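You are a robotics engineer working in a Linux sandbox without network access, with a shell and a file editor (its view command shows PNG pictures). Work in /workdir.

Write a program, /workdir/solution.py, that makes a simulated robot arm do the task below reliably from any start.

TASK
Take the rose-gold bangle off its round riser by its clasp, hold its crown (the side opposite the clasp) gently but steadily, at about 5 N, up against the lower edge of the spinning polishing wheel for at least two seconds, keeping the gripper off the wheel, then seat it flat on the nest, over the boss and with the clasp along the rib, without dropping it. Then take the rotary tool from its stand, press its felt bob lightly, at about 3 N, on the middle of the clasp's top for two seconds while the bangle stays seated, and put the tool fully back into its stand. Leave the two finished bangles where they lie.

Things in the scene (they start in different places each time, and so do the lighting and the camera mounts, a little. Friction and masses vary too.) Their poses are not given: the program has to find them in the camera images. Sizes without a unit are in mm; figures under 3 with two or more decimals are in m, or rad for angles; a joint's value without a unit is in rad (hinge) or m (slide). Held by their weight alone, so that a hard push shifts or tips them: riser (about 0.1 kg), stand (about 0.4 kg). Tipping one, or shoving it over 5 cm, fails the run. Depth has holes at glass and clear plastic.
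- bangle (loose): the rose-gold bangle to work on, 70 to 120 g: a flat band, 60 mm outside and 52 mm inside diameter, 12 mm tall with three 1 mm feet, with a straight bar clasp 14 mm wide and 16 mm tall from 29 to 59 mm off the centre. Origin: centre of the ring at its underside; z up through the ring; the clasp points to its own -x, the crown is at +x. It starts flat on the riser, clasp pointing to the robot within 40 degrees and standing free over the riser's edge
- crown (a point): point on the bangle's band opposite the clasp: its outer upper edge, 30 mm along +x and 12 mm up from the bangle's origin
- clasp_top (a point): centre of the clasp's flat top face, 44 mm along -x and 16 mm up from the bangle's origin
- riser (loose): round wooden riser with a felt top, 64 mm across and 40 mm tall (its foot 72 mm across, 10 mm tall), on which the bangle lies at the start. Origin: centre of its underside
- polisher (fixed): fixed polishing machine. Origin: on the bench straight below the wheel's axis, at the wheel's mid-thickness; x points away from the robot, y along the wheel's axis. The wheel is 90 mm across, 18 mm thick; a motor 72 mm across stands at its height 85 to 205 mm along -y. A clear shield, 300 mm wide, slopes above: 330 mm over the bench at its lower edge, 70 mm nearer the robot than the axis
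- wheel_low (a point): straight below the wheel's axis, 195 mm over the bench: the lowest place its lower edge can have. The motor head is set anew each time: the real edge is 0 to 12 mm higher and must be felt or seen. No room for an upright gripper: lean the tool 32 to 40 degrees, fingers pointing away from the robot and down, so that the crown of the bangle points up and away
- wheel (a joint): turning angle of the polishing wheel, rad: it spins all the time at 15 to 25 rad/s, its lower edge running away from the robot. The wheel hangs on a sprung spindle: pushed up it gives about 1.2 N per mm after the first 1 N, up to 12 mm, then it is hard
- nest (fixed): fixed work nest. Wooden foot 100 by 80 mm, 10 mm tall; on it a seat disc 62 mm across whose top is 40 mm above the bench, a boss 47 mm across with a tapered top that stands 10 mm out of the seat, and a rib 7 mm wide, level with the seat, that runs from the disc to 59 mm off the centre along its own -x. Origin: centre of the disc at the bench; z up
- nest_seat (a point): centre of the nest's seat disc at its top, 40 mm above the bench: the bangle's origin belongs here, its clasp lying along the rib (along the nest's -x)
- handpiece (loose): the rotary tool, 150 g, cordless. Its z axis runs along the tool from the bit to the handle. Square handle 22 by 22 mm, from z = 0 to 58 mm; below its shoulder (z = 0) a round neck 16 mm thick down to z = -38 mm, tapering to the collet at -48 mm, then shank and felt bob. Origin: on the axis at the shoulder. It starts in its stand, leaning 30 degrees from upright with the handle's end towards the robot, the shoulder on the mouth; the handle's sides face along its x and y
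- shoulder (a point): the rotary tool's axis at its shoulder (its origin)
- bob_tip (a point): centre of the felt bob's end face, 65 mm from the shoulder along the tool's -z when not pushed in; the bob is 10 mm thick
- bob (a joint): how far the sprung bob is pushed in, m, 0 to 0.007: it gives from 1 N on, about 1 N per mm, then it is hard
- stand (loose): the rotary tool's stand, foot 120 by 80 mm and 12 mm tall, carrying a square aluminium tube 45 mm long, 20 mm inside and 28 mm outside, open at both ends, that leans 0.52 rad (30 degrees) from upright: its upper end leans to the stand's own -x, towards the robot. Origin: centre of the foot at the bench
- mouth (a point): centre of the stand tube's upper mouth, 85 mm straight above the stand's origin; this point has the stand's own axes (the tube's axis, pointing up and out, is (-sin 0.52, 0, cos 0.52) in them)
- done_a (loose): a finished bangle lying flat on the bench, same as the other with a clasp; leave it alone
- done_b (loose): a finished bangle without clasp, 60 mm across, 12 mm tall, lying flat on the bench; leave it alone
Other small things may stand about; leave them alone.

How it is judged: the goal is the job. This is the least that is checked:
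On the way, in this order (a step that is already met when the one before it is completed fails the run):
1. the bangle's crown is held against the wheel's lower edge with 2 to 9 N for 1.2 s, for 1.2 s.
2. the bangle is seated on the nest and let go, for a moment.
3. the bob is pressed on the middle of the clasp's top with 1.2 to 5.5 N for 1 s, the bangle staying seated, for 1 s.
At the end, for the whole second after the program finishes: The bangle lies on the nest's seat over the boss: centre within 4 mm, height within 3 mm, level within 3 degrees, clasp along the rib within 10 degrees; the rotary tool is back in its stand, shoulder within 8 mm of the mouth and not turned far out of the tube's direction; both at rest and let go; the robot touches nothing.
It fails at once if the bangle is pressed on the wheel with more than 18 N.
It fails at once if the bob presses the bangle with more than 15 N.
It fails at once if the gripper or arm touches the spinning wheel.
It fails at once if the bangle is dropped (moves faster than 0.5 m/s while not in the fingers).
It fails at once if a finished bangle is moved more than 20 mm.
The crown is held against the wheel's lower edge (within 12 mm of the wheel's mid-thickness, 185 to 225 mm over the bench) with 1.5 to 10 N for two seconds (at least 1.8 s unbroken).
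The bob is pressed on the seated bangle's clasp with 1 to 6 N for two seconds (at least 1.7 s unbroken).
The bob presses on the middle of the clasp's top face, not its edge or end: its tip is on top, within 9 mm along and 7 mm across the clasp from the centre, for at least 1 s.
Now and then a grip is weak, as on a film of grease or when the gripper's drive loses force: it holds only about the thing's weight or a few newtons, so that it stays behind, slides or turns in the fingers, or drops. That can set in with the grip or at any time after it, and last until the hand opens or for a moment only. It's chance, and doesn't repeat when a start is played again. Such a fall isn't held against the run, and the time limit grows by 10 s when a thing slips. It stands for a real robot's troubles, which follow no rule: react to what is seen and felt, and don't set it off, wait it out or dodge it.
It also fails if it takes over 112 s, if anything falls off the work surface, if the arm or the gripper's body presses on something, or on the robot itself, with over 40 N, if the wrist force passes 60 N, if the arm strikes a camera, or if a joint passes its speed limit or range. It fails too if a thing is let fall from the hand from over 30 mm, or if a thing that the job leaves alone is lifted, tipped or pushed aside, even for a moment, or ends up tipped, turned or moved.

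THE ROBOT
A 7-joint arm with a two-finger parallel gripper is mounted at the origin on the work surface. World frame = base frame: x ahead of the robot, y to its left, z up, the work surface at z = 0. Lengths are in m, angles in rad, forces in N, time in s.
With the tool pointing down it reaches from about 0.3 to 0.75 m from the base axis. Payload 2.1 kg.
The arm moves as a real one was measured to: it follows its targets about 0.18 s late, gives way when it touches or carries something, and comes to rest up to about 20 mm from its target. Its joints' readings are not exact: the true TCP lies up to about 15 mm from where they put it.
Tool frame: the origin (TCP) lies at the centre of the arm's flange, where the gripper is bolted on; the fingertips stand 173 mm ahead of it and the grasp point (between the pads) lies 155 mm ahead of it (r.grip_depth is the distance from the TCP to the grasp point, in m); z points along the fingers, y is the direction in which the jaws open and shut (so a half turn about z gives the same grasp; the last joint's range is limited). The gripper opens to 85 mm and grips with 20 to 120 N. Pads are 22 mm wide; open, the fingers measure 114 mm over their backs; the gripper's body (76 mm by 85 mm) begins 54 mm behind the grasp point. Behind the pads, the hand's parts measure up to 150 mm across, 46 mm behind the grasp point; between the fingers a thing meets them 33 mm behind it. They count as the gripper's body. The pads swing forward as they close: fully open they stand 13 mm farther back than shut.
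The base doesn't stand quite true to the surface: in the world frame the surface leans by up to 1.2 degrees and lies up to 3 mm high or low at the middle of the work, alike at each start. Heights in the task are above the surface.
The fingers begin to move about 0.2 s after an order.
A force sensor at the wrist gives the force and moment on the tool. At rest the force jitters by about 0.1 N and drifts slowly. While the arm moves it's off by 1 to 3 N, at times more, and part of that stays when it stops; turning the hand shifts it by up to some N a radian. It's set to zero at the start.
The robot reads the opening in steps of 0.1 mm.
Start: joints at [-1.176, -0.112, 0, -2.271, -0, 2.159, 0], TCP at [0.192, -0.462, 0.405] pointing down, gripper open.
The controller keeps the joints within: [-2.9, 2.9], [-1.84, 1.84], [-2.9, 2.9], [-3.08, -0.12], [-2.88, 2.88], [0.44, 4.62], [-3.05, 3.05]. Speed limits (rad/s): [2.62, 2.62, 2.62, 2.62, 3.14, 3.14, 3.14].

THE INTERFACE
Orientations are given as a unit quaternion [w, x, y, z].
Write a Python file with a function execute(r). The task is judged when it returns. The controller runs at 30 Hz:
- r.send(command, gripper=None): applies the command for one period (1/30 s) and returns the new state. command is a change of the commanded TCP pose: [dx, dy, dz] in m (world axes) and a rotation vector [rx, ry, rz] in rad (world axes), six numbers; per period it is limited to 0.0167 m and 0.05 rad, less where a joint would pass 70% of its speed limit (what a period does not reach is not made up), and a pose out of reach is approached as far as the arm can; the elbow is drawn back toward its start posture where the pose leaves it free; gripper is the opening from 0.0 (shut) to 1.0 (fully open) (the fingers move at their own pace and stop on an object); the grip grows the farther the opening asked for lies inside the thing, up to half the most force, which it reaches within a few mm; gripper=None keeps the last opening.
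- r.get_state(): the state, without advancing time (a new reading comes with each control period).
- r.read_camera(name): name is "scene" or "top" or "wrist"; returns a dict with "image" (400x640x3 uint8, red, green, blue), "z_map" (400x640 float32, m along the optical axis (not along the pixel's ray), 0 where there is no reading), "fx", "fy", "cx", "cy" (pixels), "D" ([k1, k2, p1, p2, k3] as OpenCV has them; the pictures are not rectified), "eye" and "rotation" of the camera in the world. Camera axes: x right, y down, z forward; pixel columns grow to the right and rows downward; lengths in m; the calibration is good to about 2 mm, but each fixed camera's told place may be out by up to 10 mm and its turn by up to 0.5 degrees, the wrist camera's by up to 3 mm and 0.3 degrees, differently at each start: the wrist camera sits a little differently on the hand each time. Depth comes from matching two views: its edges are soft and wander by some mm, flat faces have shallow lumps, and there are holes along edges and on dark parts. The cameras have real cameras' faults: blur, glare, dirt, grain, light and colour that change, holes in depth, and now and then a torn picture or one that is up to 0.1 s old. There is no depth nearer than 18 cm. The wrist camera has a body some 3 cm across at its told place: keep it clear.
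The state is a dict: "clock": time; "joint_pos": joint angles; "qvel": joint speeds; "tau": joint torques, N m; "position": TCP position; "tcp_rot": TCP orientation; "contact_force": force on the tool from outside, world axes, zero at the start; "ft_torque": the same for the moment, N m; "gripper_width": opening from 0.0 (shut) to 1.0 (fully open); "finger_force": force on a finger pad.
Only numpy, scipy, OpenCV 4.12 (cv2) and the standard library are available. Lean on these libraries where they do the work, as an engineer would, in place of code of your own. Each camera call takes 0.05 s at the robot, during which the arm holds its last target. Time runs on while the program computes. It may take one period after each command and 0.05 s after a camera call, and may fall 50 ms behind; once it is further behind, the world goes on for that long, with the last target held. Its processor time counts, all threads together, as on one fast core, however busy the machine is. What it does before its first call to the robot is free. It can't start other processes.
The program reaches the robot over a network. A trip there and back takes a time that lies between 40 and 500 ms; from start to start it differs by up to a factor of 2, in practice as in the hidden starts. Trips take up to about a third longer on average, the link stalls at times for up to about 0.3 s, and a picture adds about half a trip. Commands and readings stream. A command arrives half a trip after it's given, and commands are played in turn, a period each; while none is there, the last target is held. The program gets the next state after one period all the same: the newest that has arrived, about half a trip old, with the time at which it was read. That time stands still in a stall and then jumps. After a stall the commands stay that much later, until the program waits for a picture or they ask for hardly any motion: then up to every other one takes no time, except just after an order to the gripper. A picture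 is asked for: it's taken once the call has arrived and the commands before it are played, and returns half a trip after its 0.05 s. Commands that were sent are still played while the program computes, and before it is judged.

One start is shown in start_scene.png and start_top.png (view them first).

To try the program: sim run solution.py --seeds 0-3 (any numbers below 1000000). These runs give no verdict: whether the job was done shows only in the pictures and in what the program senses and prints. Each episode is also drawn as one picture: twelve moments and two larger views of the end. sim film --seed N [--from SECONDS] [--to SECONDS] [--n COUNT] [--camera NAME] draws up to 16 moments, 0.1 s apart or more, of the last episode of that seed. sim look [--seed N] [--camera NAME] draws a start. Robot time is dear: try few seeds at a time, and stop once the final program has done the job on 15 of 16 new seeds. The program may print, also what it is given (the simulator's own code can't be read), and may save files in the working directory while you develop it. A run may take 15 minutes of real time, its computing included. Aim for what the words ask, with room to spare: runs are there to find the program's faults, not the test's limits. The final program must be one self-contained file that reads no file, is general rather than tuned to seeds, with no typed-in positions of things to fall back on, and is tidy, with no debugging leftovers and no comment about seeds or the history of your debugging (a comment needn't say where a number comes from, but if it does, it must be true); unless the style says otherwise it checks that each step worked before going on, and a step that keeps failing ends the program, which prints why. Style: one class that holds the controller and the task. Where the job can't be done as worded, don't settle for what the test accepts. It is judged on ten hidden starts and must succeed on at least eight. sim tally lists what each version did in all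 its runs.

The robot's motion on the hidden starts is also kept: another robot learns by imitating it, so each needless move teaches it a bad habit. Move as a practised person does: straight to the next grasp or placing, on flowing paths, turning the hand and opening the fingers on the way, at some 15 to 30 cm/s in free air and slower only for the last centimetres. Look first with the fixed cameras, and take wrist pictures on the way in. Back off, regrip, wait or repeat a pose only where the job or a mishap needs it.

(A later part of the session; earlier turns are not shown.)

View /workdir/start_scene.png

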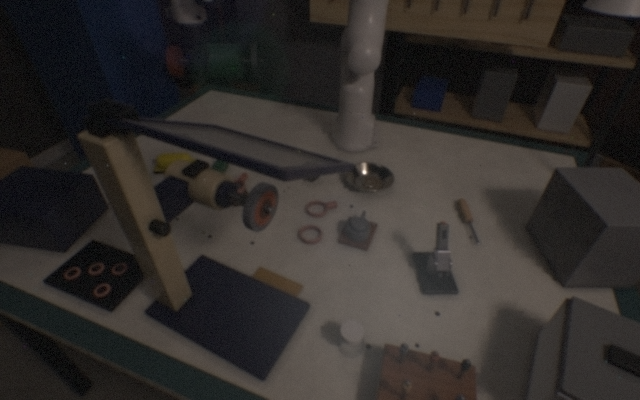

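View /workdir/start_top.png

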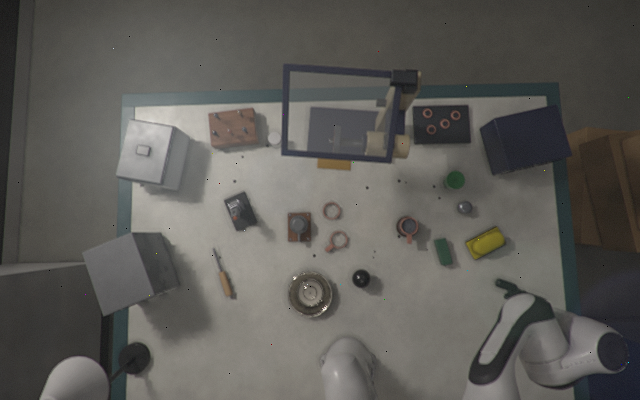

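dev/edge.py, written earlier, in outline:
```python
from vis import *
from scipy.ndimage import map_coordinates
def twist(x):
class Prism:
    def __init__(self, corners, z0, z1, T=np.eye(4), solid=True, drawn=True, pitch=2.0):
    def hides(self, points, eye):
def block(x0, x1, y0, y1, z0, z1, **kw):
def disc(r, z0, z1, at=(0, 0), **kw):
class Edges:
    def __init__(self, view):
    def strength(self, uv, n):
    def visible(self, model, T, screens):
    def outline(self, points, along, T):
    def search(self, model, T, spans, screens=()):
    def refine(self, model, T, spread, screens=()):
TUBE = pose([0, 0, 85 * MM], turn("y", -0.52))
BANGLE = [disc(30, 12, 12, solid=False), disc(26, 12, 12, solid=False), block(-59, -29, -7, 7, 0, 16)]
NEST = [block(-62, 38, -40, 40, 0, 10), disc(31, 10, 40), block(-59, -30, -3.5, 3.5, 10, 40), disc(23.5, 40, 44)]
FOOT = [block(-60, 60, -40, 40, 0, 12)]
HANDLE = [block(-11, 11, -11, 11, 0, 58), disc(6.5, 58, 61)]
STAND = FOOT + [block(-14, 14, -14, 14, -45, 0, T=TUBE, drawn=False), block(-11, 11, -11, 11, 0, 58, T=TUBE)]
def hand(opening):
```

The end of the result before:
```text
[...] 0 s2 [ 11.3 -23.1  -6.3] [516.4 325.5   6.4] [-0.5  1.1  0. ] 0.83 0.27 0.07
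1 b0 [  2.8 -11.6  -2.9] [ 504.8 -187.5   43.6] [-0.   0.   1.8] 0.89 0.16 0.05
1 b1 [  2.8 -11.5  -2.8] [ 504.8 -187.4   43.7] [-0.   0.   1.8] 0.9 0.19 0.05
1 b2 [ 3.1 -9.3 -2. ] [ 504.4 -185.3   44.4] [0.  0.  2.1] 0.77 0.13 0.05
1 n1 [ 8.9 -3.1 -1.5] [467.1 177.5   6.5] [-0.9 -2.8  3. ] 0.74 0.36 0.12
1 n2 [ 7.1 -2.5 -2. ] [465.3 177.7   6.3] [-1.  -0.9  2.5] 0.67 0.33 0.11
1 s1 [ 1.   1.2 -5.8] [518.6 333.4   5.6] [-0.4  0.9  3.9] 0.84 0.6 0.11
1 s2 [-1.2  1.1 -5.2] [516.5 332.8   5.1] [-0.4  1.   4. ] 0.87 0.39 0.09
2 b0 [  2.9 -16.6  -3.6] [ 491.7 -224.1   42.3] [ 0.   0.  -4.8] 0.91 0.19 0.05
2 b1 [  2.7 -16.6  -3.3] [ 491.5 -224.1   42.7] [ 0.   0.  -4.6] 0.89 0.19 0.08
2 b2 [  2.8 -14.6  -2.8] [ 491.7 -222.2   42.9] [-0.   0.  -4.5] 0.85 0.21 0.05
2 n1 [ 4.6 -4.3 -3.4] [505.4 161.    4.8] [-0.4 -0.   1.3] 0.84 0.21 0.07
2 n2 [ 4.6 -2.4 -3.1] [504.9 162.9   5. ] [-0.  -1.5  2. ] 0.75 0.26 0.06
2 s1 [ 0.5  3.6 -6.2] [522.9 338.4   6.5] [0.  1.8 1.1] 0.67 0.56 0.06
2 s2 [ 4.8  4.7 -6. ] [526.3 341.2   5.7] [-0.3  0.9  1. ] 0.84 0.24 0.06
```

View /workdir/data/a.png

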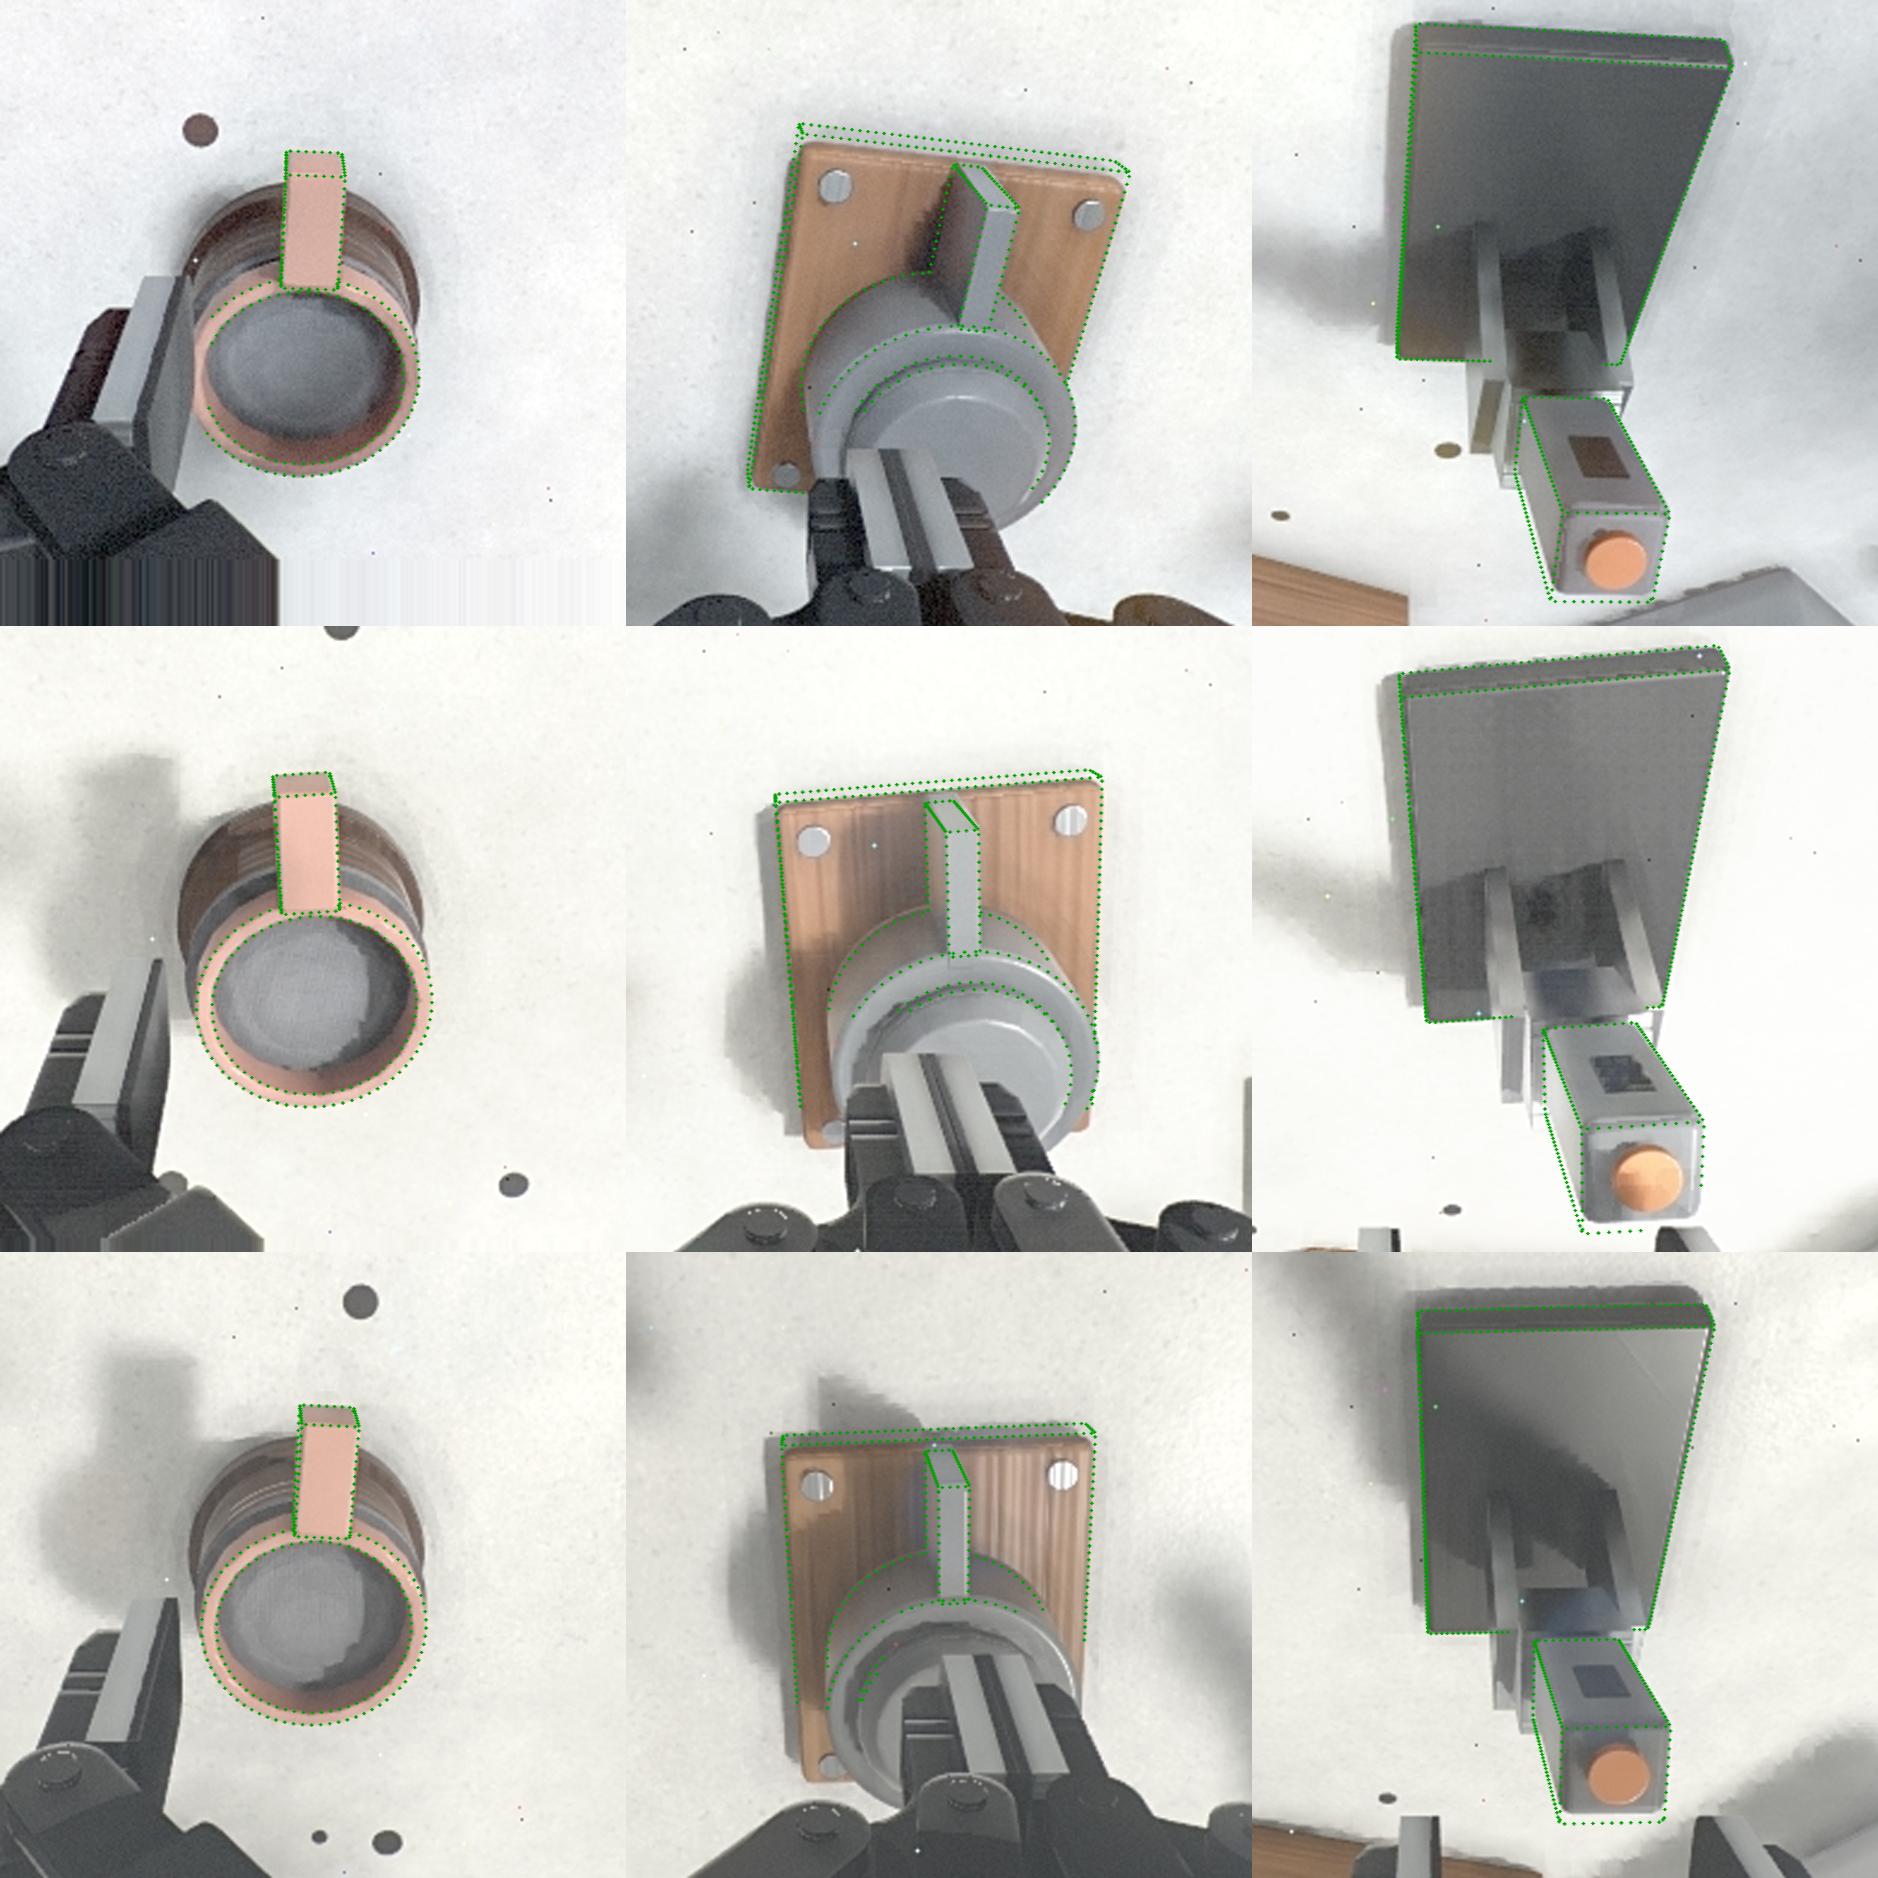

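```bash
cd /workdir; cat > dev/t11.py <<'E'
import sys,pickle,time; sys.path.insert(0,'dev')
from edge import *
def rect(v,T,x0,x1,y0,y1,z,res,grid=10):
    X,Y=np.meshgrid(np.arange(x1,x0,-res),np.arange(y1,y0,-res),indexing='ij')
    im=sample(v.image[...,::-1].copy(),v.project(apply(T,np.stack([X,Y,X*0+z],-1)*MM)))
    im=(255*(im/np.percentile(im,99.5)).clip(0,1)**.6).astype(np.uint8)
    for x in range(int(np.ceil(x0/grid))*grid,x1,grid):
        for y in range(int(np.ceil(y0/grid))*grid,y1,grid):
            cv2.circle(im,(round((y1-y)/res),round((x1-x)/res)),2 if x%50==0 and y%50==0 else 1,(0,0,255) if x==0 or y==0 else (0,200,0),-1)
    return im
if __name__=='__main__':
  rows=[]
  for k in range(3):
    d=pickle.load(open(f'data/ex{k}.pkl','rb'));r=[];T=d['W']
    for n,z in(('w0',0),('w1',0),('top',0)):
        c=d['shots'][n];v=View(c if n=='top' else c[0]);b=bench_frame(v.cloud(3))
        T0=b@pose([T[0,3],T[1,3],0],turn('z',np.arctan2(T[1,0],T[0,0])))
        r.append(rect(v,T0,-90,200,-190,130,z,.5))
    rows.append(np.hstack(r))
  cv2.imwrite('data/a.png',np.vstack(rows))
E
python3 dev/t11.py
```

View /workdir/data/a.png

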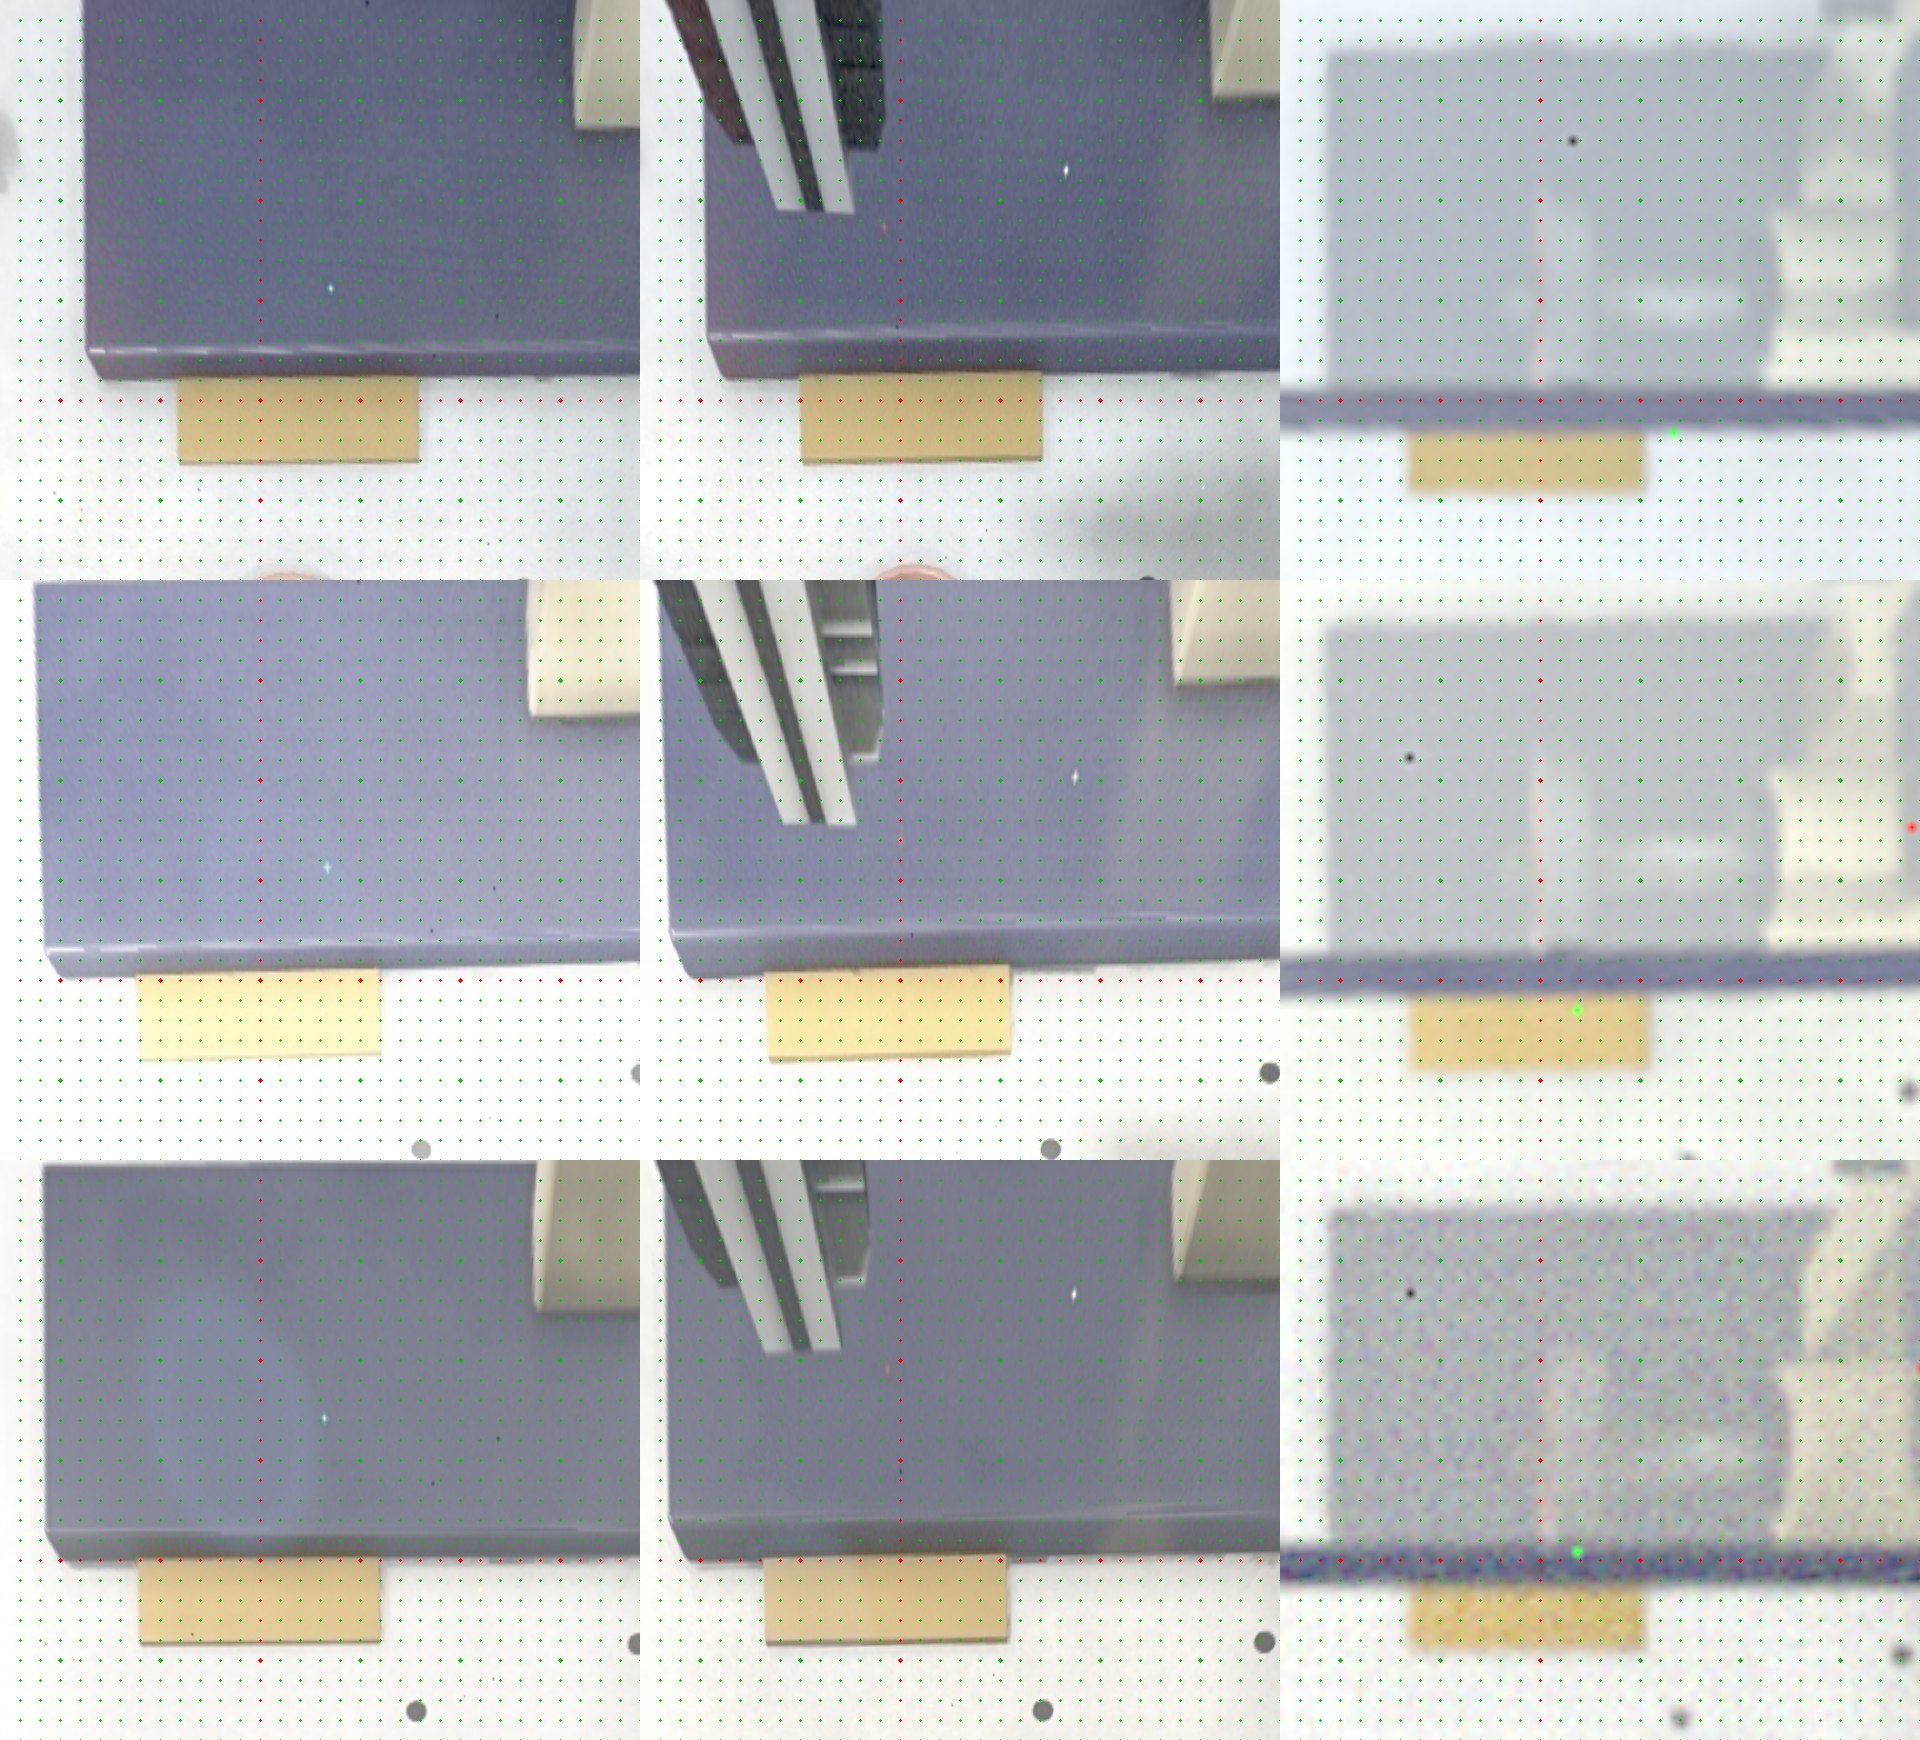

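```bash
cd /workdir; cat > dev/t12.py <<'E'
import sys,pickle,time,glob; sys.path.insert(0,'dev')
from edge import *
from t11 import rect
np.set_printoptions(precision=1,suppress=True,linewidth=160)
D=np.radians(1)
BASE=[block(0,180,-200,100,0,12,pitch=4),block(-44,0,-60,60,0,2,pitch=3)]
def shield(o):
    p=o.points;p=p[(p[:,2]>.32)&(p[:,2]<.46)&(p[:,0]>.5)&(abs(p[:,1])<.35)]
    w,keep=fit_plane(p,[.03,.015,.008,.006,.006]);yaw=np.arctan2(w[1],w[0]);q=p[keep]@turn('z',yaw)
    lo,hi=np.percentile(q,[1,99],axis=0)
    return o.bench@pose(R=turn('z',yaw))@pose([lo[0]+.075,hi[1]-.15,0])
tops=[];ims=[];sc=[];pts=[]
for k in range(8):
    d=pickle.load(open(f'data/grab{k}.pkl','rb'));o=Overview(View(d['top'][0]));W=shield(o)
    for n in('top','scene'):
        v=View(d[n][0]);E=Edges(v);b=bench_frame(v.cloud(2));T0=b@pose([W[0,3],W[1,3],0],turn('z',np.arctan2(W[1,0],W[0,0])))
        T1=E.search(BASE,T0,[(.03,.002),(.03,.002),(0,1),(0,1),(0,1),(2*D,1*D)]);T2,q=E.refine(BASE,T1,[.01,.01,.0003,.0003,.0003,.1])
        X=np.linalg.inv(T0)@T2;print(k,n,X[:3,3]*1e3,np.degrees(X[1,0]).round(1),round(q,2))
        if n=='top':tops.append(rect(v,T2,-70,70,-70,70,246,.25).astype(float))
        else:
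            sc.append(rect(v,T2@pose([0,0,.246],turn('x',-np.pi/2)),-70,70,-70,70,9,.25).astype(float))
            p=apply(np.linalg.inv(T2),v.cloud())*1e3;r=np.hypot(p[:,0],p[:,2]-246);p=p[(r>22)&(r<34)&(abs(p[:,1])<30)];print('   face y',np.median(p[:,1]).round(1))
        if k==0:ims.append(draw(E,BASE,T2,size=223,zoom=2.5))
cv2.imwrite('data/a.png',np.vstack([np.hstack(ims),np.hstack([np.mean(tops,0),np.mean(sc,0)]).astype(np.uint8)]))
E
python3 dev/t12.py
```

View /workdir/data/a.png

```text
0 top [-5.5  5.3  0. ] 0.4 0.77
0 scene [-14.8   2.5  -0. ] 0.3 0.81
   face y 7.9
1 top [-6.8  7.  -0. ] 0.1 0.83
1 scene [-5.8  4.  -6.7] 0.8 0.83
   face y 11.5
2 top [-10.7   6.8   0. ] -0.6 0.66
2 scene [-21.    6.   -9.6] -0.3 0.86
   face y 13.9
3 top [-0.7  5.7 -0. ] 1.1 0.7
3 scene [  1.5 -10.4  -8.8] -0.0 0.8
   face y 10.8
4 top [-9.4  5.  -0.1] -0.2 0.83
4 scene [-12.1  10.7  -7.9] 0.1 0.77
   face y 13.4
5 top [-7.6  6.5  0. ] -0.1 0.73
5 scene [ 2.8  5.6 -0.1] 0.6 0.81
   face y 9.5
6 top [-7.4  7.2 -0. ] -0.4 0.74
6 scene [-14.8  10.   -4.4] -0.9 0.87
   face y 10.9
7 top [-2.3  5.3 -0. ] 0.8 0.69
7 scene [ 0.5  8.1 -4.7] 0.1 0.87
   face y 10.5
```

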